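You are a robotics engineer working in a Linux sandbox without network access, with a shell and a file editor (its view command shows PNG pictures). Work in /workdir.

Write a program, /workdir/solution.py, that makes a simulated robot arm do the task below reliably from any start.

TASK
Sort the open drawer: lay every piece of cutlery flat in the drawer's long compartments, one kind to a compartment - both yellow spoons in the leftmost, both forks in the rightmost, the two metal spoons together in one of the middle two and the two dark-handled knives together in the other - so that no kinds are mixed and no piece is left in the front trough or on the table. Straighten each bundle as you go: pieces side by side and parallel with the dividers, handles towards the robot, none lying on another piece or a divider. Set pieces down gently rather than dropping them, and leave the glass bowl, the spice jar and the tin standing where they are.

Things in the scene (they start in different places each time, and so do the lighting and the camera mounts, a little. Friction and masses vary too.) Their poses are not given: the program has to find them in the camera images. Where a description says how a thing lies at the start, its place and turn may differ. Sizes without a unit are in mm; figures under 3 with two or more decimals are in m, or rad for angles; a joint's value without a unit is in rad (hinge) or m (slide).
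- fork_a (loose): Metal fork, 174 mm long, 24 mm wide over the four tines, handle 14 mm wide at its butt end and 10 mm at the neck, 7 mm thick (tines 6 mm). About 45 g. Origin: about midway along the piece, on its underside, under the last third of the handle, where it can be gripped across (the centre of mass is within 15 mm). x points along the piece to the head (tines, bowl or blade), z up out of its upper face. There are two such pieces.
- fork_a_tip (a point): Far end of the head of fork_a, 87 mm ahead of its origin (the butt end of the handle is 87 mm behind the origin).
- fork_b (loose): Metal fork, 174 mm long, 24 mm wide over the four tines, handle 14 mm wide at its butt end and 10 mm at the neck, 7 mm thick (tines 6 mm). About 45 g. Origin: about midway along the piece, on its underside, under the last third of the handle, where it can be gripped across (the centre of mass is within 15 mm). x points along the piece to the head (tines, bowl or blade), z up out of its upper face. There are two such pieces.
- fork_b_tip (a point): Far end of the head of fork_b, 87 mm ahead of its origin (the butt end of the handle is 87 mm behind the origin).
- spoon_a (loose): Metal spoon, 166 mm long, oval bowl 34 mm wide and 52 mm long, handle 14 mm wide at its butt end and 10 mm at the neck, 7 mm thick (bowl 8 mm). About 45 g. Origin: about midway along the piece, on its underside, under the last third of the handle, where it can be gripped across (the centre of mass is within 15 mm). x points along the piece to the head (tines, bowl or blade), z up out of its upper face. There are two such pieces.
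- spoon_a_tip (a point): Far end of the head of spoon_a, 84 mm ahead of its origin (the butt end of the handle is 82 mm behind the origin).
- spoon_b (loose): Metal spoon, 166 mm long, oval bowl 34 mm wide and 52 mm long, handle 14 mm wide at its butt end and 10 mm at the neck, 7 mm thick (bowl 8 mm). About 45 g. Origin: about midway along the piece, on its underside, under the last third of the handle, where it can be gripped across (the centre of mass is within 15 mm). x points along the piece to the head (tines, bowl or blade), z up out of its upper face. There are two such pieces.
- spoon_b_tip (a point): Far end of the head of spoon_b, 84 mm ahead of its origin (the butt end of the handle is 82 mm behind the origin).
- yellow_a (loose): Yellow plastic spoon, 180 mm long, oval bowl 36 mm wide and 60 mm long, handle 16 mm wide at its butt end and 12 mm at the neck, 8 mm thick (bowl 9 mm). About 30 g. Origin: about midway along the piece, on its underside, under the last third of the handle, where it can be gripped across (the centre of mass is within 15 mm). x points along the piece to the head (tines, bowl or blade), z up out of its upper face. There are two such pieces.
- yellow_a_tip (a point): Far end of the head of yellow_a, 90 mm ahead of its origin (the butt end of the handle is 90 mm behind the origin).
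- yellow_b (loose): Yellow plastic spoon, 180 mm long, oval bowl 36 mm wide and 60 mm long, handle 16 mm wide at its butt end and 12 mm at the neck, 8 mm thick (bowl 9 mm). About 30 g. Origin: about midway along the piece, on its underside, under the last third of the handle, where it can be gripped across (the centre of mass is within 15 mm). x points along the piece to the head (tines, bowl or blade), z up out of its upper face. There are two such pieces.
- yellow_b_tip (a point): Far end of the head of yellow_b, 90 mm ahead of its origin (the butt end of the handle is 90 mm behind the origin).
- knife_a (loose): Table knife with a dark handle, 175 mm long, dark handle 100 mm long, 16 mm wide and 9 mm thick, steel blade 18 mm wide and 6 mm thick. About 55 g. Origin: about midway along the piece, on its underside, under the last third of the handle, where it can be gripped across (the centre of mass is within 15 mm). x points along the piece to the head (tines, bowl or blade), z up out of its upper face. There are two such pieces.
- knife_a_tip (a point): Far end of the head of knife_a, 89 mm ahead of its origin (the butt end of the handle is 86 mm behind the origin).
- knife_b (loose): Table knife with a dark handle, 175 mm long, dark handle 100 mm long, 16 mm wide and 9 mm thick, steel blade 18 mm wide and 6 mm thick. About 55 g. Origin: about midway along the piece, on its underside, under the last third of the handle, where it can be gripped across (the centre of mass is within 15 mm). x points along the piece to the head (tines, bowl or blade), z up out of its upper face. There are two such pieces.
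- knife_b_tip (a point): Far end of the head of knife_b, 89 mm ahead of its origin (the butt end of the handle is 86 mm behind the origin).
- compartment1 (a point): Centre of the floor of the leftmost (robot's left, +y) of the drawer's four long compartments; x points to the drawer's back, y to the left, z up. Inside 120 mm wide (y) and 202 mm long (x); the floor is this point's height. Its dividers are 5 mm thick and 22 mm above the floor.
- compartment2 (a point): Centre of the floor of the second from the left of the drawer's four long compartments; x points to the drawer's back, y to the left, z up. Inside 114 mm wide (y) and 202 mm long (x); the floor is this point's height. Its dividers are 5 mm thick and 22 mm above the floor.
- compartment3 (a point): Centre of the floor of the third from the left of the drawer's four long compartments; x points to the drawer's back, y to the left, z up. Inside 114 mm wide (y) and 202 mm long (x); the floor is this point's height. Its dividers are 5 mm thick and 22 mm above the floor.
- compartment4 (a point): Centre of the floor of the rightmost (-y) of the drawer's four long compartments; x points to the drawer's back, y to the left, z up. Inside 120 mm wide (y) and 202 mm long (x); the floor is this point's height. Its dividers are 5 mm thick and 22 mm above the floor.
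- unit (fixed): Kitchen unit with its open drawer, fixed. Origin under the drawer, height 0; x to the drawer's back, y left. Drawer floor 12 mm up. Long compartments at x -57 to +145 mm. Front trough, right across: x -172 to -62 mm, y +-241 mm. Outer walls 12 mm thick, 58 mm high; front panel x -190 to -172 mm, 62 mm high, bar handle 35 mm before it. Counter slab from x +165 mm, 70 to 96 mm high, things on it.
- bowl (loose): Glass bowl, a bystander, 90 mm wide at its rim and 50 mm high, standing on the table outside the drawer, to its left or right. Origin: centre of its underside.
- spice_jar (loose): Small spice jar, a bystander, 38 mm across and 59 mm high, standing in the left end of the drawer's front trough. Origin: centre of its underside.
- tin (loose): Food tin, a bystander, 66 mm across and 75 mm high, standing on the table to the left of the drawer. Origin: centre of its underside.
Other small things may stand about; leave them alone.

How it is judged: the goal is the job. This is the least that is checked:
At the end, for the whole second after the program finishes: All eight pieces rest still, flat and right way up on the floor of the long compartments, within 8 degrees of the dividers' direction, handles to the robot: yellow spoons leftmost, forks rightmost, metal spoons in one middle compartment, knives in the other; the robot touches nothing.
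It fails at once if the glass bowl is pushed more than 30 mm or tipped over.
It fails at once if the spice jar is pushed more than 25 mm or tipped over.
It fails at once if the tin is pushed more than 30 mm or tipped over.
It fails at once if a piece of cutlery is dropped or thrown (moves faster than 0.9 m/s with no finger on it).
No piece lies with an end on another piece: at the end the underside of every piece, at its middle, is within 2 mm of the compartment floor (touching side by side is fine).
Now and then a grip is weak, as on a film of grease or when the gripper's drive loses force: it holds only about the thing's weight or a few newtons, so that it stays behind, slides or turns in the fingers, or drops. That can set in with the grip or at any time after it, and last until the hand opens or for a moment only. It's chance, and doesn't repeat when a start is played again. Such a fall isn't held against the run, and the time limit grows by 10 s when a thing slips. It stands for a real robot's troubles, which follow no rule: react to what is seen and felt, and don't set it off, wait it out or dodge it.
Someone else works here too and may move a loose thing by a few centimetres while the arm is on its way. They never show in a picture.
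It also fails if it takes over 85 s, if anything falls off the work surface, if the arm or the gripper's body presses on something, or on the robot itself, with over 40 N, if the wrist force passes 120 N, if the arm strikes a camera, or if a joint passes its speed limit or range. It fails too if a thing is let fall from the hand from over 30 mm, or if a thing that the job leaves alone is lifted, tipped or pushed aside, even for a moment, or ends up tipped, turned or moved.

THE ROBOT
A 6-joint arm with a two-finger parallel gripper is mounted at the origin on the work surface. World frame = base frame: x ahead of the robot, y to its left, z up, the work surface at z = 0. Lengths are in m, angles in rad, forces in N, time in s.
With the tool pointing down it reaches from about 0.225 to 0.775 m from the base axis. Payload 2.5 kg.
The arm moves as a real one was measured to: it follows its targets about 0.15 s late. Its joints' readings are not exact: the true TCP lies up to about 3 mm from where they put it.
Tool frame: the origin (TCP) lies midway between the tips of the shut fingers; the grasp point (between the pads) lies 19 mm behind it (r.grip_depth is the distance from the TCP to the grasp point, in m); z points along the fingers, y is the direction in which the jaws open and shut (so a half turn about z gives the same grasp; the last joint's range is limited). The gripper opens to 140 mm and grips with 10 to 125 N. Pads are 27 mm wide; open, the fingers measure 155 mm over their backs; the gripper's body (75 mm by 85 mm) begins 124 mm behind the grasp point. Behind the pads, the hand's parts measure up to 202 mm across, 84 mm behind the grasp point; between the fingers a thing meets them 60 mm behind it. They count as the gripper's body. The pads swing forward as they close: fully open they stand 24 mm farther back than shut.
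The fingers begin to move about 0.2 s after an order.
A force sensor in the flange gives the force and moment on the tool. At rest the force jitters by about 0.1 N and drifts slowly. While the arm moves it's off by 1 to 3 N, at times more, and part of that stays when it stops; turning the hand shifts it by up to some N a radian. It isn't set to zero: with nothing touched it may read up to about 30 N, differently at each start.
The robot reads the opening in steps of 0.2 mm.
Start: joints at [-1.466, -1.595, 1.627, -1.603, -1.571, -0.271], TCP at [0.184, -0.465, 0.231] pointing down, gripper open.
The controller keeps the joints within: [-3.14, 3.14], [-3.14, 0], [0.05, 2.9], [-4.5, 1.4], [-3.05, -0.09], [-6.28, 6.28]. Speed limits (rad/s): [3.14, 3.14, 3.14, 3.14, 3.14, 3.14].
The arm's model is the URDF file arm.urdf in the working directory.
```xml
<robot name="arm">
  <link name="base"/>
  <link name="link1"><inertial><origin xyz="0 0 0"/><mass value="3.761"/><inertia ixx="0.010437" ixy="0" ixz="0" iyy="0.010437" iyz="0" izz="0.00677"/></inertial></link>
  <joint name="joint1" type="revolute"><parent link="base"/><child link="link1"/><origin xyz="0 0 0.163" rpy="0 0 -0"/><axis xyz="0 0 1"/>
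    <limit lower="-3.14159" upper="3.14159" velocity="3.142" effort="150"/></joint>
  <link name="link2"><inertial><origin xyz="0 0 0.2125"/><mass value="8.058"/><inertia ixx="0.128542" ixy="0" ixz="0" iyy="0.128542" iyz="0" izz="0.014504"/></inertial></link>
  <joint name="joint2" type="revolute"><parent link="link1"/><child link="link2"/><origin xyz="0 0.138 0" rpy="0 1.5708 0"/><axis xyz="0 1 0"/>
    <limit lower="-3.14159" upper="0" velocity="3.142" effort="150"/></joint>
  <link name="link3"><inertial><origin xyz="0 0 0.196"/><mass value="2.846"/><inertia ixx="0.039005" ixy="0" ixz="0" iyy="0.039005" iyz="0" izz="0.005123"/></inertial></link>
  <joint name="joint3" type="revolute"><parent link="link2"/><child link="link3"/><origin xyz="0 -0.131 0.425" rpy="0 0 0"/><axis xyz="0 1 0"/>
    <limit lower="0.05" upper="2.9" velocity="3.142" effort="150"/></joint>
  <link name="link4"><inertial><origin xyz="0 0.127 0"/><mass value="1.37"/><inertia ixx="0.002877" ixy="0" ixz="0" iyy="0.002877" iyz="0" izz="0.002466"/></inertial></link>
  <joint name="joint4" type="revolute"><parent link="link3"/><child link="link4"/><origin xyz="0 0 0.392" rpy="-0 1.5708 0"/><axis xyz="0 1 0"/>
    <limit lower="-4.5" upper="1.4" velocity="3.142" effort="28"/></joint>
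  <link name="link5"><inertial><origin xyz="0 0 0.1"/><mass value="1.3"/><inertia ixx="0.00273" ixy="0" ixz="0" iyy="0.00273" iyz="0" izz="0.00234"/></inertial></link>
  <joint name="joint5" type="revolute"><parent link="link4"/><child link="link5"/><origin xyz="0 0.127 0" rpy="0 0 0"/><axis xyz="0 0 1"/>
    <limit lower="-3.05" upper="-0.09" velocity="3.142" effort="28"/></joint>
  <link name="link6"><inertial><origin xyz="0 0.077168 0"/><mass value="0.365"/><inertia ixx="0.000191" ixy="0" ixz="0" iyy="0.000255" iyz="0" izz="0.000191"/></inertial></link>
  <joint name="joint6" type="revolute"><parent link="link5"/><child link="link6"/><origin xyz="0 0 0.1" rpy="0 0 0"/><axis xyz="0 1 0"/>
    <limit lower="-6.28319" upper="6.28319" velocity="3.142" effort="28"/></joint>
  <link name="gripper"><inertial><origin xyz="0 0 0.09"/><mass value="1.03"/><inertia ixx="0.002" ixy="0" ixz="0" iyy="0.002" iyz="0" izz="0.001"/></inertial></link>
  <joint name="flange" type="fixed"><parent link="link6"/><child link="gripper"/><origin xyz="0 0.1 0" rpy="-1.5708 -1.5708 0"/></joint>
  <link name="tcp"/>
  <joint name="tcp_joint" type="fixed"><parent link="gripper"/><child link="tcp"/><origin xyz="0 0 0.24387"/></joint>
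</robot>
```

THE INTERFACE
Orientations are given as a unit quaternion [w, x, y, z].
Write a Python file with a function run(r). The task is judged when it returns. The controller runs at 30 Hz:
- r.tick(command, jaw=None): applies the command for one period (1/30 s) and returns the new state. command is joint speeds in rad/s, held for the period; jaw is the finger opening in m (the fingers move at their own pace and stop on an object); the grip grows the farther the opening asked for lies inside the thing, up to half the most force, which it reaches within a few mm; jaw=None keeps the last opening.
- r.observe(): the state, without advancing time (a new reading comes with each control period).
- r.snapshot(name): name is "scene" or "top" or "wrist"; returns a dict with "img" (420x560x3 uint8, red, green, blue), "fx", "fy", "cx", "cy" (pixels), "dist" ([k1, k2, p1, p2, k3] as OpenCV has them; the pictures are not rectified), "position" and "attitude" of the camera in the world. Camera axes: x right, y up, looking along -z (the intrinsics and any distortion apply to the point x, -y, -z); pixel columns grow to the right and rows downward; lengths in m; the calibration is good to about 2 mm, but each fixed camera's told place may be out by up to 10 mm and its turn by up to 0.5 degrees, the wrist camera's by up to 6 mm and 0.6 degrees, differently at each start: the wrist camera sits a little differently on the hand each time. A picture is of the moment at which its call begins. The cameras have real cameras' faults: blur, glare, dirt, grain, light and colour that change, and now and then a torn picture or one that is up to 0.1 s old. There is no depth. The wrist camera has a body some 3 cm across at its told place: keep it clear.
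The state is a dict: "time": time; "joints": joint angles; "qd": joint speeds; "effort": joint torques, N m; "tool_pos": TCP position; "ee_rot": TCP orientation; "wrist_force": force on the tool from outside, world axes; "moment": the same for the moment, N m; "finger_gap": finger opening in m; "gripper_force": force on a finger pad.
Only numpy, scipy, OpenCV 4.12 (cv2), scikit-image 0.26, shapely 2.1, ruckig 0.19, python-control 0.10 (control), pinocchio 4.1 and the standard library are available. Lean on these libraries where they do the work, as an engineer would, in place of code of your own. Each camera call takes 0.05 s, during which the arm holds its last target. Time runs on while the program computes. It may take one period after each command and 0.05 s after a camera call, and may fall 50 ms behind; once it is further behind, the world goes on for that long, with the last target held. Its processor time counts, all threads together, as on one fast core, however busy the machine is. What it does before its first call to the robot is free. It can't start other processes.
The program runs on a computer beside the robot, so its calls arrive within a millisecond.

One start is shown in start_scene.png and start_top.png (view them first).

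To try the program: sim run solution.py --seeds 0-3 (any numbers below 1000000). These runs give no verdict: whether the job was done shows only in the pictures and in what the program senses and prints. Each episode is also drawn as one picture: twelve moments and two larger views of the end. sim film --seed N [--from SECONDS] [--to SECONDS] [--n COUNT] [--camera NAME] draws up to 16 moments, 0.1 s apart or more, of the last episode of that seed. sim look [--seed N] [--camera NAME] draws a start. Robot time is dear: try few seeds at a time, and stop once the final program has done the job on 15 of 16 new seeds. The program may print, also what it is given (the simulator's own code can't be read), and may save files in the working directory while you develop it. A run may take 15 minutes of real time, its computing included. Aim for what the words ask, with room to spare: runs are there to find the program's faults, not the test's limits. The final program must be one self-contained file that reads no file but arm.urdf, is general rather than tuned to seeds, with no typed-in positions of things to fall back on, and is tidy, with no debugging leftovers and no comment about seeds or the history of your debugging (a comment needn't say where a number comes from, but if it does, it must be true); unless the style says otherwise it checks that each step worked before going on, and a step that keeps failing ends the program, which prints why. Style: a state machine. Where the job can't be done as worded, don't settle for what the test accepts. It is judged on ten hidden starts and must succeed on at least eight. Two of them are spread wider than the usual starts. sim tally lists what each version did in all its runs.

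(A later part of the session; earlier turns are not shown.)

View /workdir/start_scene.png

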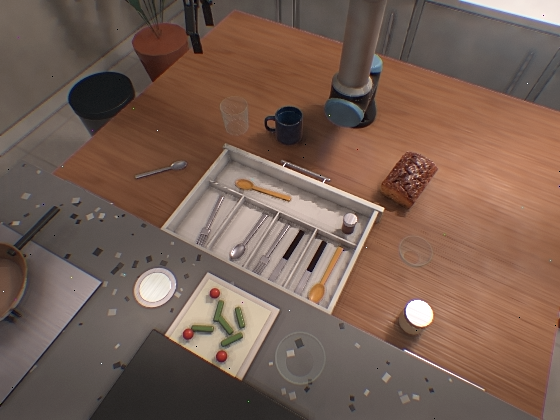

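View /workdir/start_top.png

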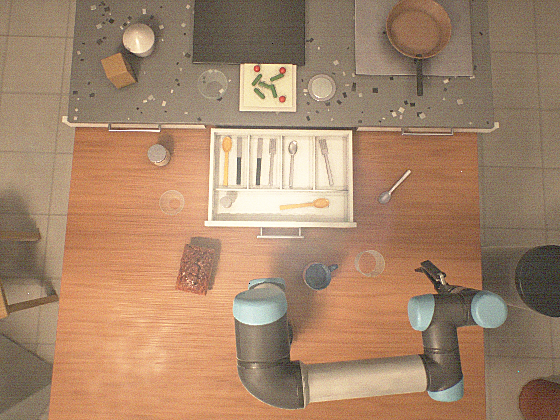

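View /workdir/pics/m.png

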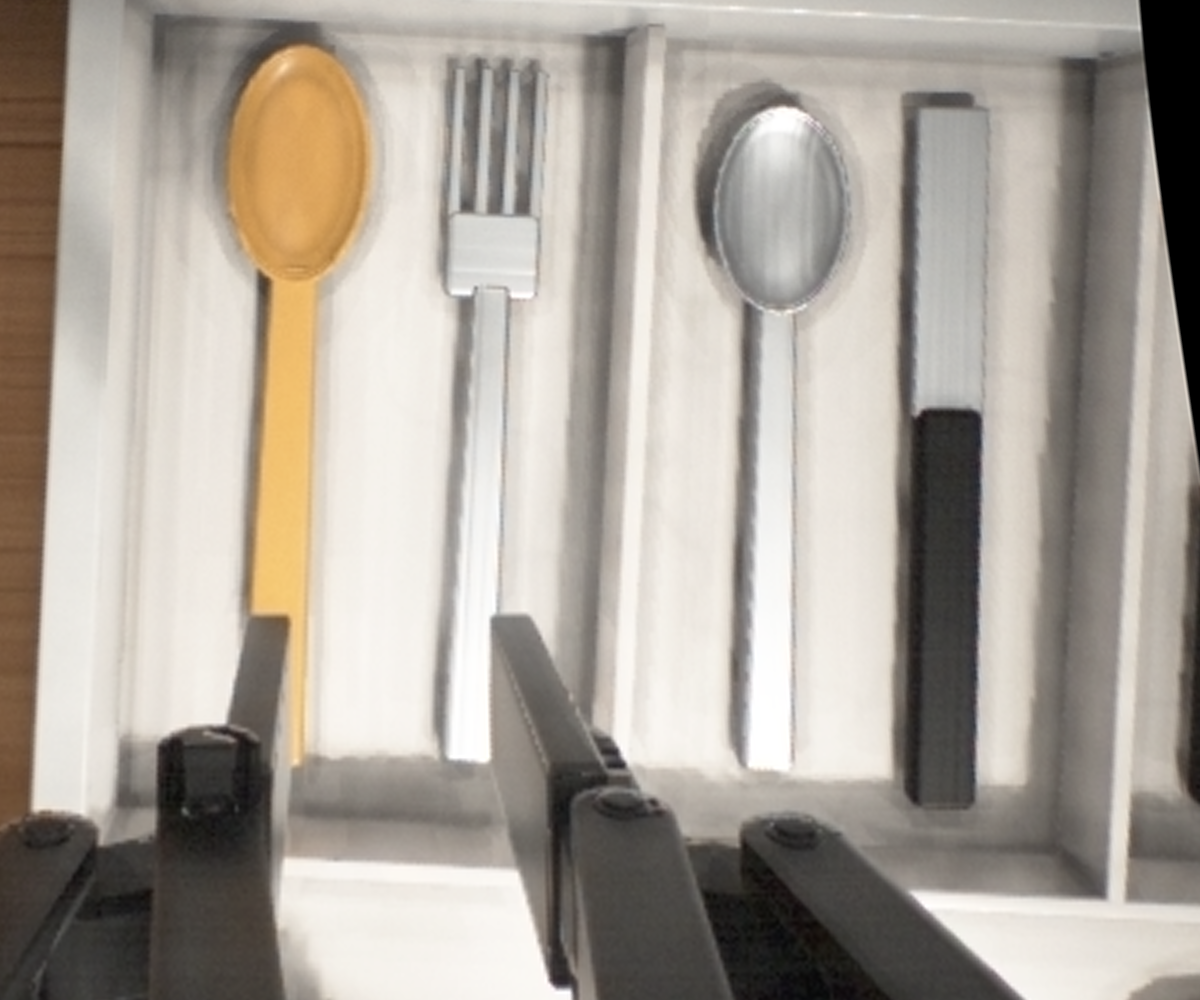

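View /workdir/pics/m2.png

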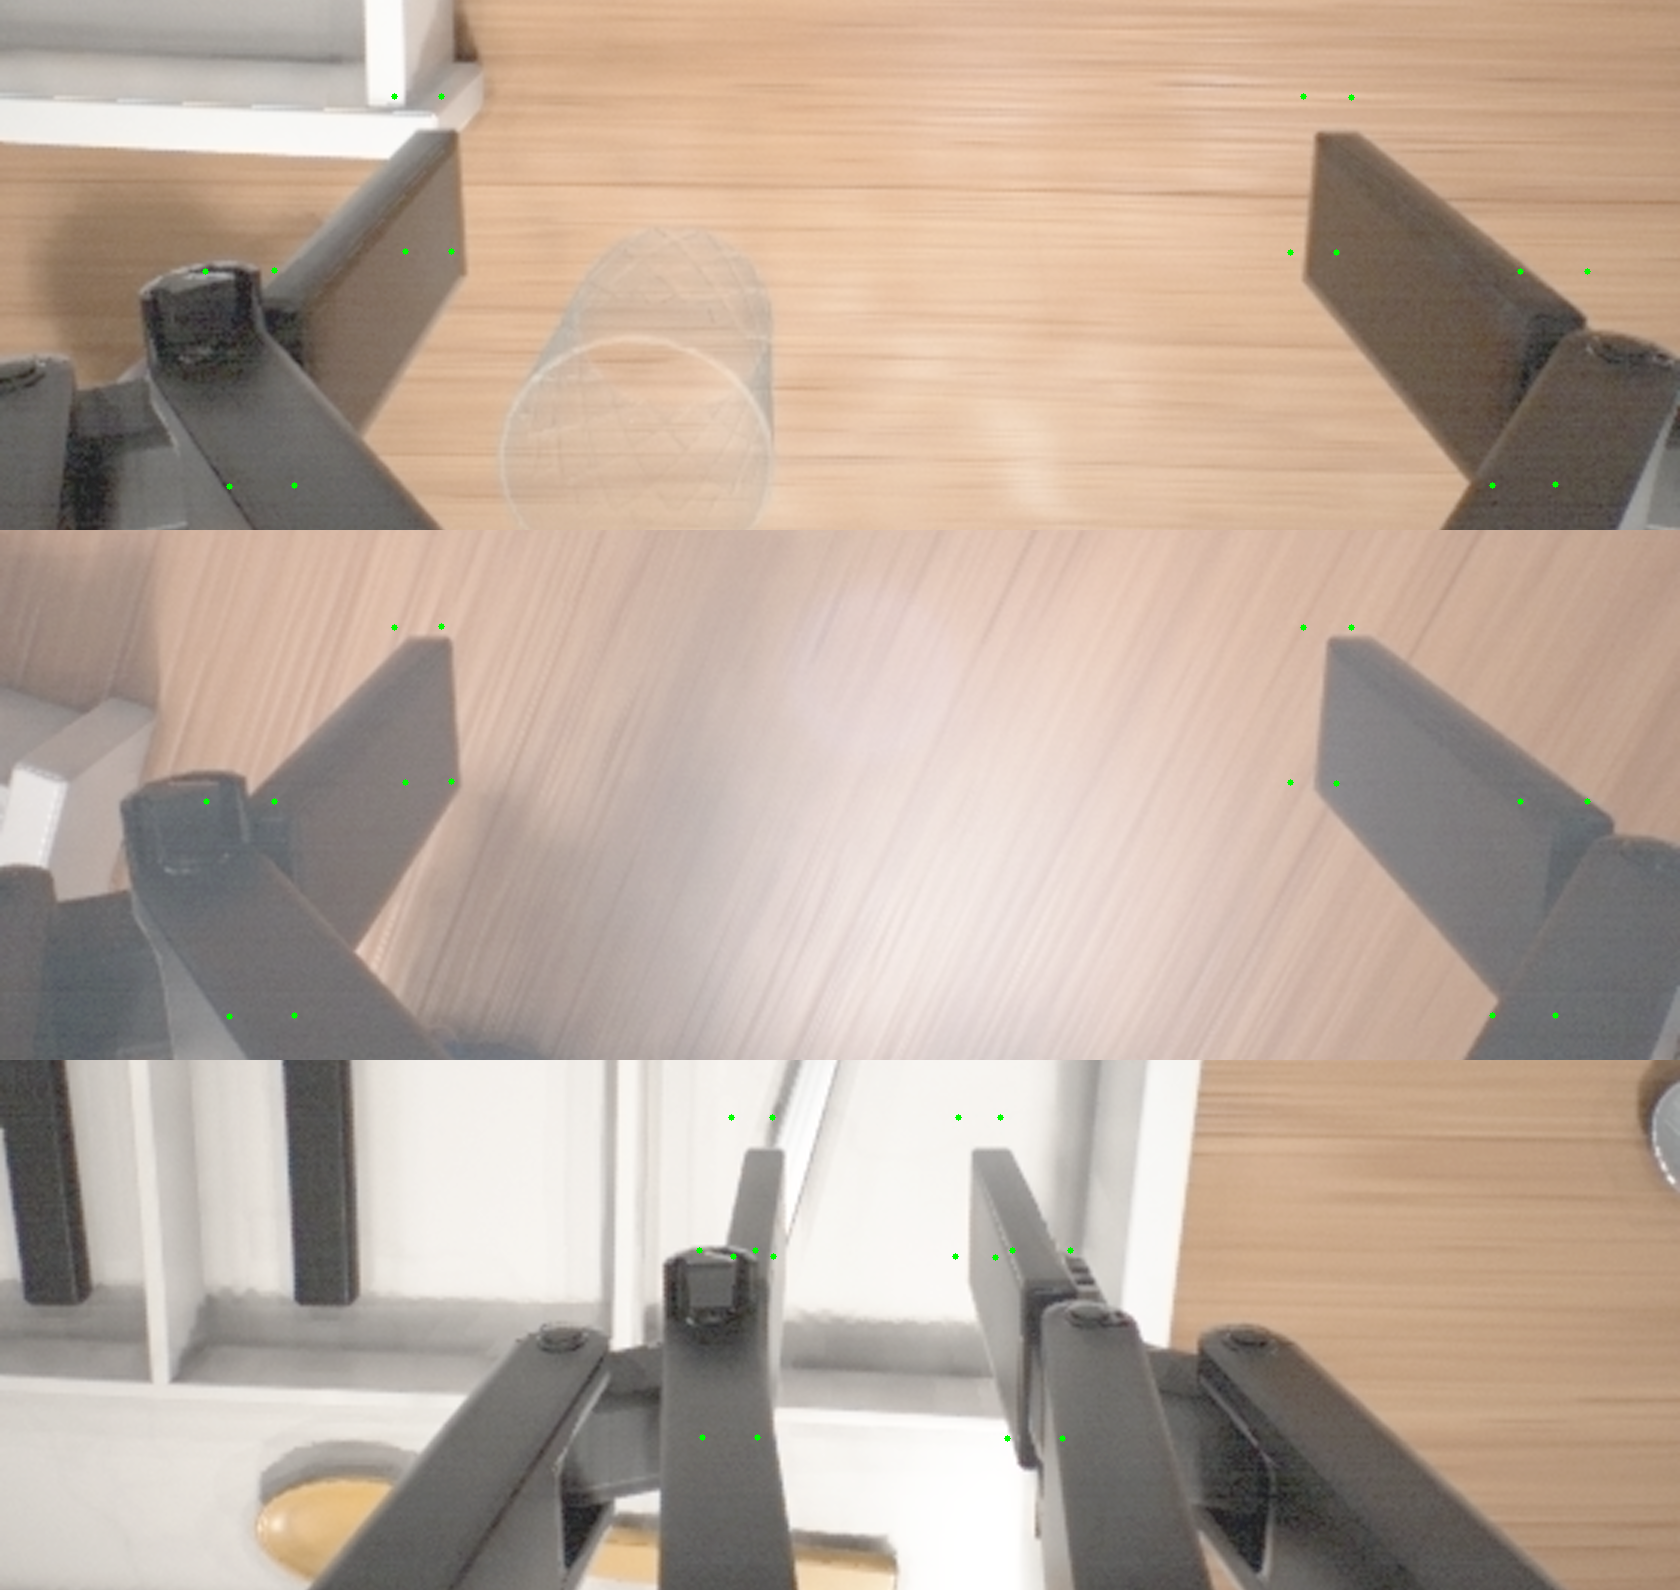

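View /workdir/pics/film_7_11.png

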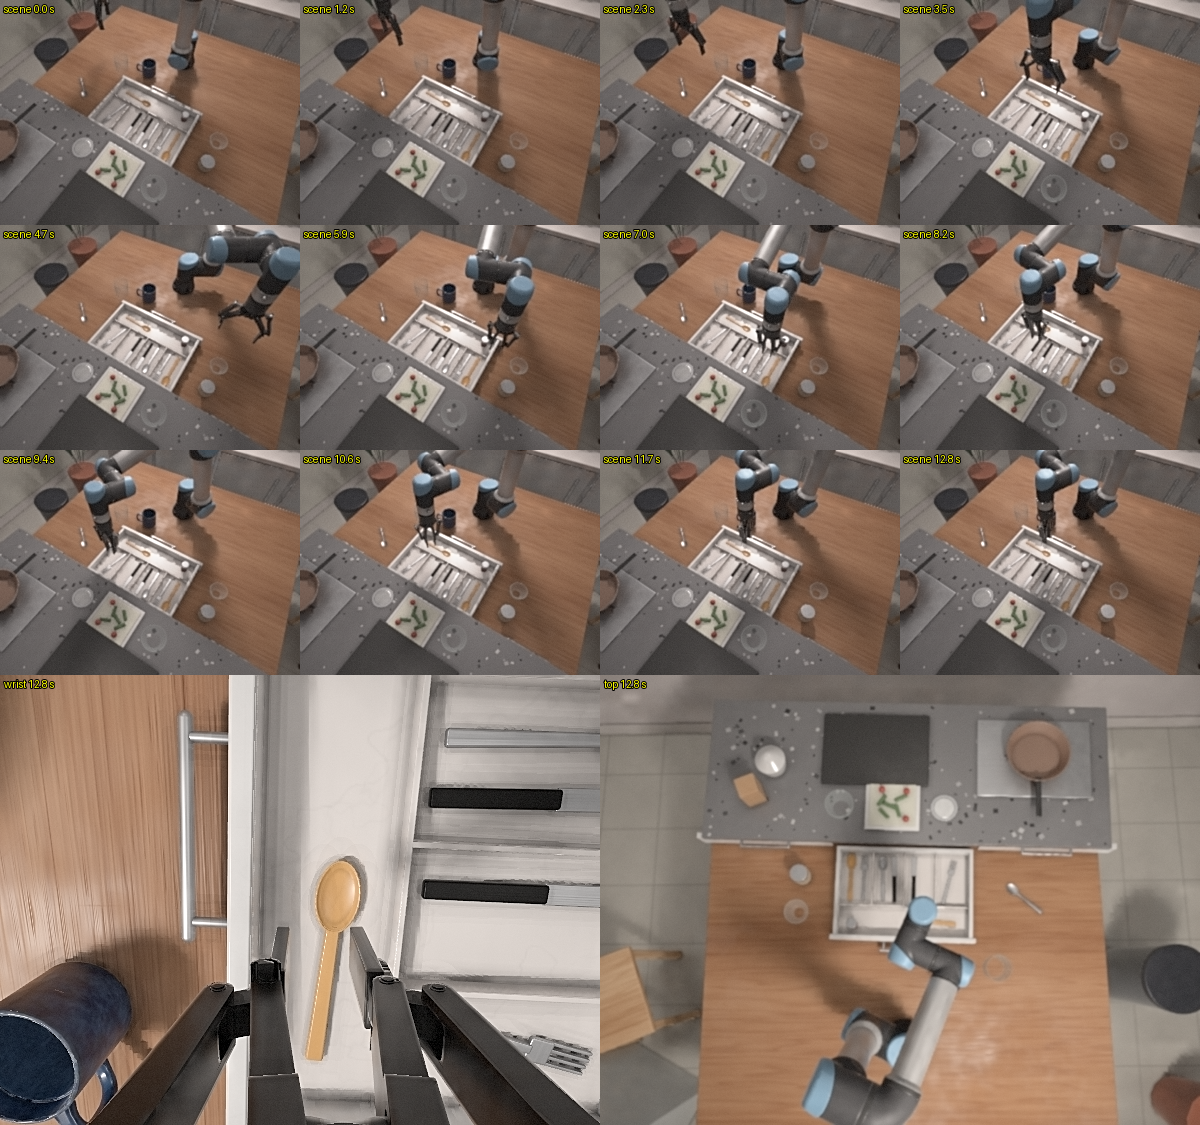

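```bash
cd /workdir; cat > part1.py <<'E'
"""Sort the cutlery in the open drawer, one kind to a compartment.

A state machine surveys the drawer with the wrist camera, moves one piece, and surveys
again until every piece is seen lying straight in its compartment. Everything is found
by fitting known outlines to the edges in the pictures.

A pose is [x, y, z, yaw, pitch]. Pieces are described in the drawer's frame. Units: m, rad, N, s.
"""
import copy
import itertools
from dataclasses import dataclass

import cv2
import numpy as np
import pinocchio as pin
import shapely
from ruckig import InputParameter, Ruckig, Trajectory
from scipy import fft
from scipy.spatial.transform import Rotation

cv2.setNumThreads(1)
MM = 0.001
DEG = np.pi / 180


# ---------------------------------------------------------------- geometry

def wrap(angle):
    return (angle + np.pi) % (2 * np.pi) - np.pi


def rotation(pose):
    return pin.rpy.rpyToMatrix(0.0, float(pose[4]), float(pose[3]))


def transform(pose, points):
    return np.asarray(points) @ rotation(pose).T + pose[:3]


def quat_matrix(quat):
    return Rotation.from_quat(quat, scalar_first=True).as_matrix()


def line(a, b, z, step=3.0):
    """A level edge, given in mm, as short segments: an array (n, 2 ends, xyz) in m."""
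    return edge((*a, z), (*b, z), step)


def edge(a, b, step):
    count = max(1, round(np.linalg.norm(np.subtract(b, a)) / step))
    points = np.linspace(a, b, count + 1) * MM
    return np.stack([points[:-1], points[1:]], axis=1)


def mirrored(*edges):
    """The edges together with their mirror images in y."""
    half = np.concatenate(edges)
    return np.concatenate([half, half * [1, -1, 1]])


def box(x0, x1, y0, y1):
    return shapely.box(x0 * MM, y0 * MM, x1 * MM, y1 * MM)


def placed(shape, pose):
    """The plan view of a flat shape put at a pose."""
    return shapely.transform(shape, lambda xy: xy @ rotation(pose)[:2, :2].T + pose[:2])


class Kind:
    """The shape of one kind of cutlery. Sizes are given in mm and kept in m."""

    def __init__(self, name, butt, neck, tip, butt_width, neck_width, head_width, thickness, balance):
        self.name = name
        self.butt, self.neck, self.tip = butt * MM, neck * MM, tip * MM
        self.head_width, self.thickness, self.balance = head_width * MM, thickness * MM, balance * MM
        self.widths = butt_width * MM, neck_width * MM
        b, n, h, z = butt_width / 2, neck_width / 2, head_width / 2, thickness - 1
        if name == "knife":
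            head = box(neck, tip, -h, h)
            head_edges = [line((neck, h), (tip, h), z - 2, 5), line((tip, 0), (tip, h - 1), z - 2, 1),
                          line((neck, 0), (neck, n - 1), z, 1)]
        elif name == "fork":
            head = box(neck, tip, -h, h)
            root = neck + 21
            head_edges = [line((neck, h - 0.5), (tip, h - 0.5), z), line((neck, n + 1), (neck, h - 1), z, 1),
                          line((root, 0), (root, h - 2), z, 2), line((tip, 0), (tip, h - 1), z, 4),
                          line((root + 3, 2), (tip - 3, 2), z, 5), line((root + 3, 5), (tip - 3, 5), z, 5)]
        else:
            angle = np.linspace(0, 0.87 * np.pi, 29)
            rim = np.c_[(tip + neck) / 2 + (tip - neck) / 2 * np.cos(angle), h * np.sin(angle), 0 * angle + z] * MM
            head = shapely.MultiPoint(np.r_[rim[:, :2], rim[:, :2] * [1, -1], [[self.neck - MM, 0]]]).convex_hull
            head_edges = [np.stack([rim[:-1], rim[1:]], axis=1)]
        self.edges = mirrored(line((butt, b), (neck, n), z, 5), line((butt, 0), (butt, b - 1), z, 1.2), *head_edges)
        self.outline = head | shapely.Polygon(np.array([(butt, b), (neck, n), (neck, -n), (butt, -b)]) * MM)

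    def handle_width(self, x):
        return np.interp(x, (self.butt, self.neck), self.widths)


YELLOW = Kind("yellow spoon", -90, 30, 90, 16, 12, 36, 8, balance=8)
SPOON = Kind("metal spoon", -82, 32, 84, 14, 10, 34, 7, balance=8)
FORK = Kind("fork", -87, 29, 87, 14, 10, 24, 7, balance=3)
KNIFE = Kind("knife", -86, 14, 89, 16, 16, 18, 9, balance=-4)
KINDS = (YELLOW, SPOON, FORK, KNIFE)

FLOOR = 12 * MM
COMPARTMENTS = [box(-57, 145, *ys) for ys in ((121.5, 241), (2.5, 116.5), (-116.5, -2.5), (-241, -121.5))]
TROUGH = box(-172, -62, -241, 241)
INTERIOR = box(-172, 145, -241, 241)
CARCASS = box(-172, 165, -253, 253) | box(-190, -172, -265, 265)
DIVIDERS = INTERIOR - shapely.union_all([TROUGH, *COMPARTMENTS])
WALLS = CARCASS - INTERIOR
RIM_EDGES = mirrored(line((-170, 253), (150, 253), 58, 10), line((-190, 0), (-190, 255), 62, 10),
                     line((157, 0), (157, 250), 58, 20))
DRAWER_EDGES = np.concatenate([RIM_EDGES, mirrored(
    *(line((-55, y), (140, y), 34, 12) for y in (2.5, 116.5, 121.5)),
    *(line((x, 0), (x, 235), 34, 12) for x in (-62, -57)),
    line((-170, 241), (143, 241), 58, 12), line((145, 0), (145, 240), 58, 12), line((-172, 0), (-172, 240), 62, 12))])

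OPEN = 140 * MM
PAD_WIDTH, PAD_THICKNESS = 27 * MM, 7.5 * MM
OPEN_PAD_EDGES = mirrored(line((-11, 70), (11, 70), -24, 1), line((13, 71), (13, 76), -24, 0.4),
                          edge((13, 77.2, -28), (13, 77.2, -65), 3), edge((-13, 70, -28), (-13, 70, -60), 3))


@dataclass(eq=False)
class Piece:
    kind: Kind
    pose: np.ndarray
    score: float = 0.0

    @property
    def outline(self):
        return placed(self.kind.outline, self.pose)

    @property
    def compartment(self):
        """Index of the long compartment that the piece's middle is over, if any."""
        middle = shapely.Point(self.pose[:2])
        return next((i for i, area in enumerate(COMPARTMENTS) if area.distance(middle) < 3 * MM), None)


def ground(xy):
    """Height of the drawer's floor or of the table at a place."""
    return FLOOR if CARCASS.contains(shapely.Point(xy)) else 0.0


# ---------------------------------------------------------------- vision

def edge_field(image):
    """Edge directions as (cos 2a, sin 2a), of length near 1 on any clear edge, bright or dim."""
    logs = cv2.GaussianBlur(cv2.log(image.astype(np.float32) + 25), (0, 0), 0.6)
    gx, gy = (cv2.Scharr(logs, -1, *order, scale=1 / 32) for order in ((1, 0), (0, 1)))
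    xx, yy, xy = (cv2.transform(v, np.full((1, 3), 1 / 3)) for v in (gx * gx, gy * gy, gx * gy))
    peak = cv2.dilate(xx + yy, np.ones((3, 3))) + 0.025 ** 2
    return cv2.merge([(xx - yy) / peak, 2 * xy / peak])


def sample(image, pixels):
    return cv2.remap(image, pixels.astype(np.float32), None, cv2.INTER_LINEAR)


def doubled(directions):
    x, y = directions.T
    return np.c_[x * x - y * y, 2 * x * y]


def midpoints_and_normals(segments):
    along = segments[:, 1] - segments[:, 0]
    along /= np.linalg.norm(along, axis=1, keepdims=True)
    return segments.mean(axis=1), along[:, ::-1] * [-1, 1]


class View:
    """A picture with its camera's pose; `clear` marks the pixels that the hand doesn't cover."""

    def __init__(self, shot):
        self.image = shot["img"]
        self.field = edge_field(self.image)
        self.clear = np.ones(self.image.shape[:2], np.float32)
        self.focal, self.centre = np.array([shot["fx"], shot["fy"]]), np.array([shot["cx"], shot["cy"]])
        self.radial = np.asarray(shot["dist"])[[4, 1, 0]]
        self.position = np.array(shot["position"], float)
        self.axes = quat_matrix(shot["attitude"]) * [1, -1, -1]

    def moved(self, axes, position):
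        view = copy.copy(self)
        view.axes, view.position = axes, position
        return view

    def within(self, axes, origin):
        """The same view, for points given in another frame."""
        return self.moved(axes.T @ self.axes, axes.T @ (self.position - origin))

    def project(self, points):
        local = (points - self.position) @ self.axes
        xy = local[..., :2] / np.maximum(local[..., 2:], 0.01)
        r2 = np.minimum(xy[..., :1] ** 2 + xy[..., 1:] ** 2, 0.9)
        return xy * (1 + r2 * np.polyval(self.radial, r2)) * self.focal + self.centre

    def sees(self, points):
        return sample(self.clear, self.project(points)[None])[0] > 0.99

    def colour(self, points):
        """Median colour at those of the points that are in sight, or None."""
        points = points[self.sees(points)]
        return np.median(sample(self.image, self.project(points)[None])[0], axis=0) + 1 if len(points) else None

    def edge_profiles(self, middles, normals, offsets):
        """How strong an edge of the expected direction is at offsets (pixels) across each segment."""
        pixels = middles[:, None] + offsets[:, None] * normals[:, None]
        response = np.einsum("nkc,nc->nk", sample(self.field, pixels), doubled(normals))
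        return np.maximum(response, 0) * (sample(self.clear, pixels) > 0.99)


def fit_edges(views, draw, start, spread, search=None):
    """Adjust parameters until the segments draw(view, parameters) lie on edges of the pictures.

    `spread` is how far each parameter is expected to be off (0 fixes it); `search` lists,
    for each, offsets to try first. Returns the parameters and the share of the outline found.
    """
    params, spread = np.array(start, float), np.array(spread, float)
    free = np.flatnonzero(spread)

    def linearise(offsets):
        profiles, slopes, seen = [], [], []
        for view in views:
            middles, normals = midpoints_and_normals(draw(view, params))
            shifts = [draw(view, params + step).mean(axis=1) - middles for step in 1e-4 * np.eye(len(params))[free]]
            slopes.append(np.einsum("pnc,nc->np", np.array(shifts), normals) / 1e-4)
            profiles.append(view.edge_profiles(middles, normals, offsets))
            seen.append(sample(view.clear, middles[None])[0] > 0.99)
        return np.concatenate(profiles), np.concatenate(slopes), np.concatenate(seen)

    if search is not None:
        reach = 40
        profiles, slopes, _ = linearise(np.arange(-reach, reach + 1.0))
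        profiles = cv2.GaussianBlur(profiles, (5, 1), 1.0)
        trials = np.array(list(itertools.product(*search)))
        columns = np.clip(trials[:, free] @ slopes.T + reach + 0.5, 0, 2 * reach).astype(int)
        params += trials[profiles[np.arange(len(profiles)), columns].sum(axis=1).argmax()]

    offsets = np.arange(-6, 6.1, 0.5)
    profiles, slopes, _ = linearise(offsets)
    change = np.zeros(len(free))
    for blur in (2.0, 1.6, 1.3, 1.1, 1.0, 0.9, 0.8, 0.8):
        pull = profiles ** 2 * np.exp(-0.5 * ((offsets - (slopes @ change)[:, None]) / blur) ** 2)
        total = pull.sum(axis=1)
        stiffness = slopes.T * (total / (total + 0.5)) @ slopes + np.diag(spread[free] ** -2)
        change = np.linalg.solve(stiffness, slopes.T @ (pull @ offsets / (total + 0.5)))
    params[free] += change

    profiles, _, seen = linearise(np.array([-0.7, 0, 0.7]))
    return params, profiles.max(axis=1).sum() / max(seen.sum(), 0.6 * len(seen))


def fit_shape(views, edges, pose, spread, search=None):
    return fit_edges(views, lambda view, p: view.project(transform(p, edges)), pose, spread, search)


def steps(reach, step):
    count = round(reach / step)
    return step * np.arange(-count, count + 1)


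class Matcher:
    """Finds likely level poses of an outline by correlating it with a plan view's edges."""
    SIZE = 216

    def __init__(self, edges, yaws, cell):
        self.yaws, self.cell, self.spectra = yaws, cell, []
        for yaw in yaws:
            middles, normals = midpoints_and_normals(transform([0, 0, 0, yaw, 0], edges)[..., :2] / cell)
            rows = np.exp(2j * np.pi * np.outer(fft.fftfreq(self.SIZE), middles[:, 1]))
            columns = np.exp(2j * np.pi * np.outer(middles[:, 0], fft.rfftfreq(self.SIZE)))
            self.spectra.append(np.array([rows * w @ columns for w in doubled(normals).T], np.complex64) / len(edges))

    @classmethod
    def plan_view(cls, view, centre, cell):
        """Spectrum of the edges in a level square around `centre`, and the square's corner."""
        corner = np.asarray(centre[:2]) - cell * cls.SIZE / 2
        x, y = np.meshgrid(*(c + cell * np.arange(cls.SIZE) for c in corner))
        pixels = view.project(np.dstack([x, y, 0 * x + centre[2]])).astype(np.float32)
        pixels = cv2.resize(pixels, None, fx=2, fy=2)
        clear = cv2.erode(sample(view.clear, pixels), np.ones((7, 7))) > 0.99
        field = cv2.GaussianBlur(edge_field(sample(view.image, pixels)) * clear[..., None], (0, 0), 1.0)
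        field = cv2.resize(field, None, fx=0.5, fy=0.5, interpolation=cv2.INTER_AREA)
        return fft.rfft2(field.transpose(2, 0, 1)), corner

    def peaks(self, spectrum, corner, count, reversible=True):
        """The best matches as (x, y, yaw); `reversible` also tries each yaw turned half round."""
        yaws, scores = [], []
        for yaw, template in zip(self.yaws, self.spectra):
            for turn in (0, np.pi) if reversible else (0,):
                product = spectrum * (template.conj() if turn else template)
                scores.append(fft.irfft2(product[0] + product[1]))
                yaws.append(wrap(yaw + turn))
        scores = np.array(scores)
        best = scores.max(axis=0)
        cells = np.argwhere(best == cv2.dilate(best, np.ones((9, 9))))
        cells = cells[np.argsort(-best[tuple(cells.T)])[:count]]
        return [(*(corner + self.cell * np.array([j, i])), yaws[scores[:, i, j].argmax()]) for i, j in cells]


PIECE_CELL, DRAWER_CELL = 2.5 * MM, 6 * MM
PIECE_MATCHERS = {kind: Matcher(kind.edges, np.arange(0, 180, 3) * DEG, PIECE_CELL) for kind in KINDS}
DRAWER_MATCHER = Matcher(RIM_EDGES, steps(30 * DEG, DEG), DRAWER_CELL)
LEVEL_SPREAD = (5 * MM, 5 * MM, 0, 5 * DEG, 0)
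GOOD_SCORE = 0.5


def colours_fit(view, piece):
    """Whether the handle and the head have the colours of the piece's kind."""
    kind = piece.kind
    handle, head = (view.colour(transform(piece.pose, np.linspace((a, -3 * MM, kind.thickness),
                                                                  (b, 3 * MM, kind.thickness), 24)))
                    for a, b in ((kind.butt + 5 * MM, kind.neck - 5 * MM), (kind.neck + 5 * MM, kind.tip - 5 * MM)))
    if handle is None or head is None:
        return False
    warmth = [(red - blue) / (red + blue) for red, _, blue in (handle, head)]
    if kind is YELLOW:
        return min(warmth) > 0.13
    if kind is KNIFE:
        return warmth[1] < 0.17 and handle.sum() < 0.75 * head.sum()
    return max(warmth) < 0.17


def match_pieces(view, centre, kinds, count=8):
    """Possible pieces within about 0.27 m of a place in the drawer's frame, best first."""
    plan = Matcher.plan_view(view, (*centre, ground(centre) + 7 * MM), PIECE_CELL)
    found = []
    for kind in kinds:
        for x, y, yaw in PIECE_MATCHERS[kind].peaks(*plan, count):
            piece = Piece(kind, *fit_shape([view], kind.edges, (x, y, ground(centre), yaw, 0), LEVEL_SPREAD))
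            if colours_fit(view, piece):
                found.append(piece)
    return sorted(found, key=lambda piece: -piece.score)


class WristCamera:
    """The wrist camera, its place on the hand corrected from where it sees the open fingers."""

    def __init__(self, shot, state):
        view = View(shot).within(quat_matrix(state["ee_rot"]), state["tool_pos"])

        def remounted(p):
            return view.moved(pin.exp3(p[3:]) @ view.axes, view.position + p[:3])

        shift = steps(11 * MM, MM)
        error, self.score = fit_edges([view], lambda _, p: remounted(p).project(OPEN_PAD_EDGES), np.zeros(6),
                                      [4 * MM] * 3 + [0.1 * DEG, 0.1 * DEG, 0.4 * DEG],
                                      [shift, shift, steps(8 * MM, 2 * MM), [0], [0], [0]])
        self.mount = remounted(error)

    def view(self, shot, state):
        """The picture as a view of the world, with the hand masked out."""
        axes = quat_matrix(state["ee_rot"])
        view = View(shot).moved(axes @ self.mount.axes, axes @ self.mount.position + state["tool_pos"])
        half, back = state["finger_gap"] / 2 / MM, 24 * (state["finger_gap"] / OPEN) ** 2.5
        pad = list(itertools.product((-15, 15), (half - 1.5, half + 9), (1 - back, -70 - back)))
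        links = [*itertools.product((-22, 22), (half - 1.5, half + 40), (-66 - back,)),
                 *itertools.product((-22, 22), (0, half + 50), (-160,))]
        for part, side in itertools.product((pad, links), (1, -1)):
            corners = self.mount.project(np.array(part) * [MM, side * MM, MM])
            cv2.fillConvexPoly(view.clear, cv2.convexHull(corners.round().astype(np.int32)), 0)
        return view
E
cat > an1.py <<'E'
import time; t=time.time()
from part1 import *
print('import',time.time()-t)
import pickle
np.set_printoptions(precision=4,suppress=True,linewidth=160)
def draw(im,v,e,col):
    for p in v.project(e.mean(1)): cv2.circle(im,tuple(int(x) for x in np.round((p*1.5+.25)*8)),6,col,-1,shift=3)
def canvas(v): return cv2.resize((v.image*(.5+.5*v.clear[...,None])+(1-v.clear[...,None])*[0,0,80]).astype(np.uint8),None,fx=1.5,fy=1.5)
if __name__=='__main__':
  outs=[]
  for s in (2,5,8,9,11,12):
    D=pickle.load(open(f'data/s{s}.pkl','rb'))
    g=lambda t,nm='wrist',k=1:[(c,st) for tag,n,c,st in D if tag==t and n==nm][k]
    for tg in ('right','left','start'):
        cam=WristCamera(*g(tg)); print(s,'mount',cam.mount.position,round(cam.score,2),cam.mount.axes[0,0])
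    top=View(g('start','top')[0])
    pk=DRAWER_MATCHER.peaks(*Matcher.plan_view(top,(.5,0,.058),DRAWER_CELL),3,False)
    f=[fit_shape([top],DRAWER_EDGES,(x,y,0,a,0),LEVEL_SPREAD) for x,y,a in pk]; print(' top',f[0],[round(a[1],2) for a in f]); d=f[0][0]
    for sy in(1,-1):
        print('  hints',[(p.pose[[0,1,3]],round(p.score,2)) for p in match_pieces(top.within(rotation(d),d[:3]),(-.08,sy*.52),[SPOON])[:2]])
    for tg in ('survey','c1','c2','c4','trough','left','right'):
        t=time.process_time()
        v=cam.view(*g(tg))
        d1,sc=fit_shape([v],DRAWER_EDGES,d,LEVEL_SPREAD,[steps(.03,.002),steps(.03,.002),[0],steps(DEG,.5*DEG),[0]]); t1=time.process_time()-t
        if tg=='survey': d=d1
        v=v.within(rotation(d),d[:3]); ps=match_pieces(v,(0,{'left':.45,'right':-.45}.get(tg,0)),KINDS)
        print(' ',tg,(d1-d)[[0,1,3]]/[MM,MM,DEG],round(sc,2),'t %.2f %.2f'%(t1,time.process_time()-t))
        if tg in('survey','c2','left','right'): print('     ',' '.join('%s(%.0f,%.0f,%.1f)%.2f'%(p.kind.name[0],*p.pose[:2]/MM,p.pose[3]/DEG,p.score) for p in ps[:11 if tg=='survey' else 6 if tg=='c2' else 2]))
        if tg=='survey' and s in(2,5,9) or (s,tg)==(11,'c2'):
            im=canvas(v); draw(im,v,DRAWER_EDGES,(255,0,0))
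            for p in ps:
                if p.score>.5: draw(im,v,transform(p.pose,p.kind.edges),(0,255,0))
            outs.append(im)
  cv2.imwrite('pics/m.png',np.vstack([np.hstack(outs[:2]),np.hstack(outs[2:])])[...,::-1])
E
OPENBLAS_NUM_THREADS=1 python3 an1.py
```

View /workdir/pics/m.png

```text
import 1.0612475872039795
2 mount [ 0.0814 -0.0104 -0.223 ] 0.8 0.005128558042238794
2 mount [ 0.0815 -0.0107 -0.2228] 0.78 0.0074957889604778585
2 mount [ 0.0813 -0.0105 -0.2229] 0.81 0.00446928496300062
 top (array([ 0.5594, -0.0063,  0.    , -0.0364,  0.    ]), np.float64(0.7394258407220166)) [np.float64(0.74), np.float64(0.52), np.float64(0.26)]
  hints [(array([-0.0936,  0.5097, -1.2512]), np.float64(0.59)), (array([ 0.1764,  0.5363, -1.5606]), np.float64(0.49))]
  hints [(array([ 0.1644, -0.5592,  1.6329]), np.float64(0.51)), (array([ 0.1813, -0.3644, -1.6028]), np.float64(0.47))]
  survey [0. 0. 0.] 0.79 t 0.03 0.17
      y(41,203,-1.6)0.76 k(41,40,1.5)0.73 y(-122,-112,98.5)0.70 k(47,-36,-3.4)0.67 f(41,151,2.4)0.67 m(42,82,3.1)0.60 f(45,-172,-14.7)0.58 f(57,-14,-180.2)0.55 f(43,38,0.0)0.53 m(35,150,2.4)0.53 f(26,92,-0.1)0.50
  c1 [-2.1493  1.697   0.0808] 0.3 t 0.03 0.16
  c2 [-10.3058   1.5017   0.0366] 0.38 t 0.03 0.16
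      y(40,204,-1.6)0.77 k(40,41,1.0)0.75 f(40,157,1.5)0.67 k(47,-35,-3.5)0.64 m(42,81,0.8)0.60 f(64,-12,-180.1)0.47
  c4 [ 1.8017 -0.4047 -0.0489] 0.35 t 0.02 0.15
  trough [ 0.3851 -1.4214 -0.0473] 0.24 t 0.02 0.15
  left [ -5.9424 -11.1045   0.0697] 0.2 t 0.02 0.14
      m(-101,506,-73.8)0.62 k(-48,212,-178.8)0.53
  right [ 3.2019 -3.3978  0.1147] 0.26 t 0.02 0.15
      k(-172,-250,-180.1)0.47 m(-103,-246,2.4)0.40
5 mount [ 0.0728 -0.0106 -0.2243] 0.75 0.0025222250709144097
5 mount [ 0.0729 -0.0109 -0.2244] 0.75 0.006888029789430466
5 mount [ 0.0728 -0.0105 -0.2249] 0.85 0.003356989068986542
 top (array([ 0.5591,  0.0106,  0.    , -0.0266,  0.    ]), np.float64(0.6091556431365335)) [np.float64(0.61), np.float64(0.45), np.float64(0.21)]
  hints [(array([0.1775, 0.3639, 1.6009]), np.float64(0.59)), (array([-0.1486,  0.3465, -0.6118]), np.float64(0.57))]
  hints [(array([ 0.1786, -0.5383,  1.5968]), np.float64(0.62)), (array([ 0.1787, -0.3587, -1.6022]), np.float64(0.58))]
  survey [0. 0. 0.] 0.8 t 0.03 0.16
      k(43,86,-1.9)0.82 k(44,153,3.1)0.79 y(-114,-128,79.9)0.76 y(34,206,-1.9)0.68 m(44,-41,0.9)0.67 f(45,35,-2.1)0.61 f(38,-182,-15.3)0.59 f(-55,-33,89.3)0.58 f(31,-13,-0.4)0.55 f(27,107,-1.8)0.55 f(-55,90,88.8)0.53
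  c1 [12.0379  0.6684 -0.0225] 0.26 t 0.02 0.16
  c2 [12.4197  0.0367 -0.1167] 0.31 t 0.02 0.16
      y(38,206,-0.8)0.79 k(43,154,2.8)0.79 k(42,86,-2.1)0.76 f(44,36,-2.5)0.66 m(44,-38,-0.9)0.58 f(57,108,-179.7)0.55
  c4 [15.6977 -1.2831  0.0024] 0.26 t 0.02 0.15
  trough [ 0.4632 -2.4154  0.0018] 0.2 t 0.02 0.16
  left [-6.2008  0.5757 -0.0466] 0.24 t 0.03 0.17
      m(-154,346,-35.6)0.59 k(-47,215,-178.3)0.52
  right [ 3.9703 -3.6676  0.0199] 0.21 t 0.03 0.16
      f(-177,-182,88.7)0.47 k(-191,-264,93.2)0.45
8 mount [ 0.0785 -0.0071 -0.2209] 0.73 0.005256145361214193
8 mount [ 0.0788 -0.0074 -0.2211] 0.76 0.006456149761050813
8 mount [ 0.0787 -0.0072 -0.221 ] 0.82 0.004750046310355364
 top (array([0.5506, 0.0139, 0.    , 0.0198, 0.    ]), np.float64(0.685054774482002)) [np.float64(0.69), np.float64(0.47), np.float64(0.27)]
  hints [(array([-0.0576,  0.3983,  2.4783]), np.float64(0.68)), (array([0.1782, 0.3628, 1.6028]), np.float64(0.55))]
  hints [(array([ 0.178 , -0.3689,  1.6069]), np.float64(0.58)), (array([ 0.177 , -0.5558,  1.596 ]), np.float64(0.52))]
  survey [0. 0. 0.] 0.78 t 0.02 0.16
      k(41,-36,0.5)0.79 k(47,153,0.4)0.74 y(40,202,-0.3)0.71 y(-119,-32,98.1)0.70 f(39,35,0.4)0.67 f(48,-180,-2.2)0.62 m(43,82,0.2)0.60 f(-55,-90,-89.5)0.56 m(26,35,-3.1)0.56 f(-55,91,89.6)0.55 f(26,-115,0.3)0.54
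  c1 [-1.5418  1.9759  0.0341] 0.25 t 0.02 0.15
  c2 [-0.1837  5.9331  0.0114] 0.25 t 0.02 0.16
      k(40,-34,0.4)0.80 k(46,154,0.0)0.80 y(40,203,-0.5)0.66 f(39,35,-0.7)0.65 m(44,85,-0.1)0.64 k(57,-34,0.4)0.60
  c4 [-3.5267 -0.3804  0.0883] 0.25 t 0.02 0.16
  trough [1.6606 3.5469 0.1113] 0.2 t 0.02 0.17
  left [-5.6596  1.1921 -0.065 ] 0.25 t 0.02 0.16
      m(-65,399,142.9)0.78 m(-112,242,-177.6)0.44
  right [ 3.7803 -3.4321  0.0273] 0.2 t 0.02 0.15
      y(-176,-531,86.8)0.43 y(-100,-478,84.5)0.42
9 mount [ 0.0769 -0.0114 -0.2205] 0.79 -0.001512371809308592
9 mount [ 0.077  -0.0117 -0.2209] 0.79 0.0033070279704766397
9 mount [ 0.0769 -0.0113 -0.2214] 0.85 -0.0008871818204782976
 top (array([ 0.5734, -0.0067,  0.    ,  0.016 ,  0.    ]), np.float64(0.48484692722409956)) [np.float64(0.48), np.float64(0.33), np.float64(0.34)]
  hints [(array([0.1792, 0.3657, 1.5598]), np.float64(0.53)), (array([ 0.167 ,  0.5366, -1.4817]), np.float64(0.5))]
  hints [(array([-0.1547, -0.4037,  2.9476]), np.float64(0.68)), (array([ 0.1795, -0.4688, -1.5803]), np.float64(0.47))]
  survey [0. 0. 0.] 0.77 t 0.02 0.16
      y(39,202,-2.1)0.79 k(47,40,0.8)0.76 y(-109,-116,93.5)0.71 k(38,85,1.9)0.71 f(42,158,2.4)0.66 f(46,-168,14.7)0.64 m(43,-40,0.5)0.64 f(-55,-91,-89.8)0.58 m(47,-133,-0.1)0.57 f(-57,-34,92.6)0.56 f(27,-14,-0.1)0.54
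  c1 [17.6184  1.4436  0.1048] 0.22 t 0.02 0.16
  c2 [-1.6902  0.6899 -0.1183] 0.35 t 0.03 0.16
      y(37,202,-2.0)0.78 k(45,40,0.3)0.76 k(37,86,1.5)0.75 f(40,159,2.5)0.65 m(43,-38,0.5)0.57 k(58,111,-180.0)0.55
  c4 [14.8512 -0.4703 -0.1081] 0.25 t 0.02 0.16
  trough [ -0.4417 -26.5084  -0.1543] 0.18 t 0.03 0.17
  left [-6.4656  0.2956 -0.1754] 0.19 t 0.03 0.17
      f(-103,617,87.1)0.57 y(-90,659,-90.2)0.49
  right [  3.2948 -15.1694   0.0451] 0.2 t 0.03 0.17
      m(-154,-408,168.1)0.78 f(-155,-407,-12.7)0.44
11 mount [ 0.0818 -0.0113 -0.2246] 0.8 0.0029755425747923577
11 mount [ 0.082  -0.0113 -0.2239] 0.78 0.002427383746834173
11 mount [ 0.0817 -0.0112 -0.2242] 0.84 0.003193155362872282
 top (array([ 0.5323, -0.0002,  0.    , -0.0366,  0.    ]), np.float64(0.3775712717915276)) [np.float64(0.38), np.float64(0.25), np.float64(0.24)]
  hints [(array([0.175 , 0.5473, 1.62  ]), np.float64(0.55)), (array([0.1761, 0.4178, 1.6031]), np.float64(0.53))]
  hints [(array([-0.0147, -0.4572,  0.8999]), np.float64(0.64)), (array([ 0.1689, -0.3634,  1.5148]), np.float64(0.54))]
  survey [0. 0. 0.] 0.75 t 0.02 0.16
      k(42,38,2.4)0.78 k(45,-36,0.2)0.74 y(-115,-106,85.1)0.74 m(45,82,1.9)0.69 y(48,202,0.8)0.68 f(49,154,-0.7)0.63 f(39,-168,-11.4)0.59 f(26,-115,0.3)0.56 k(50,138,-180.5)0.55 f(59,-115,-180.3)0.55 f(22,125,-0.5)0.52
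  c1 [-1.0363  2.4449  0.11  ] 0.27 t 0.02 0.16
  c2 [-4.7942  1.8676  0.0199] 0.4 t 0.02 0.16
      k(41,40,2.4)0.77 k(44,-34,-0.3)0.77 y(48,204,0.6)0.71 f(48,155,-0.4)0.65 m(49,84,2.4)0.64 f(57,138,-179.2)0.55
  c4 [ 2.1689  0.3066 -0.0271] 0.34 t 0.02 0.15
  trough [ 2.0425  5.5252 -0.0169] 0.21 t 0.02 0.15
  left [-4.5218  1.9442  0.0194] 0.2 t 0.02 0.15
      m(-109,241,-178.0)0.42 f(-106,226,-2.3)0.42
  right [  3.1146 -15.6134  -0.1852] 0.24 t 0.02 0.15
      m(-13,-459,52.3)0.74 f(-10,-456,51.9)0.46
12 mount [ 0.0754 -0.0075 -0.2182] 0.76 -0.002166647647875946
12 mount [ 0.0753 -0.0077 -0.2185] 0.8 -0.002806472611653333
12 mount [ 0.0757 -0.0079 -0.219 ] 0.79 0.00013803190261344004
 top (array([ 0.5494,  0.0264,  0.    , -0.029 ,  0.    ]), np.float64(0.6472254077895773)) [np.float64(0.65), np.float64(0.39), np.float64(0.21)]
  hints [(array([0.1805, 0.36  , 1.6113]), np.float64(0.61)), (array([ 0.1632,  0.5574, -1.6663]), np.float64(0.54))]
  hints [(array([-0.1992, -0.3504, -0.1591]), np.float64(0.68)), (array([ 0.1777, -0.3668,  1.6273]), np.float64(0.58))]
  survey [0. 0. 0.] 0.76 t 0.02 0.16
      k(45,159,2.3)0.73 y(-116,-83,84.5)0.72 k(43,-33,-2.2)0.71 y(46,205,1.3)0.66 f(38,43,2.0)0.66 f(42,-185,-13.9)0.64 m(39,85,0.9)0.64 y(-227,22,93.3)0.56 f(57,-109,-180.2)0.55 f(27,-107,-1.8)0.53 y(-222,-23,-90.1)0.50
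  c1 [-8.0119  0.5099 -0.0306] 0.26 t 0.02 0.16
  c2 [-10.953    0.124   -0.2681] 0.27 t 0.02 0.16
      k(42,-33,-2.2)0.79 k(44,158,2.3)0.77 y(46,205,1.2)0.69 f(38,39,2.4)0.65 m(38,85,0.6)0.59 m(62,8,-178.8)0.49
  c4 [ 2.7054 -1.9077 -0.1323] 0.26 t 0.02 0.16
  trough [ 0.2008 -3.5385 -0.1168] 0.22 t 0.02 0.16
  left [-6.0448  0.5224  0.0711] 0.27 t 0.02 0.15
      m(-60,230,0.4)0.44 m(-110,241,-177.9)0.43
  right [ 4.1917 -3.8576 -0.0064] 0.2 t 0.02 0.16
      m(-196,-354,-9.2)0.75 m(-89,-218,-2.3)0.48
```

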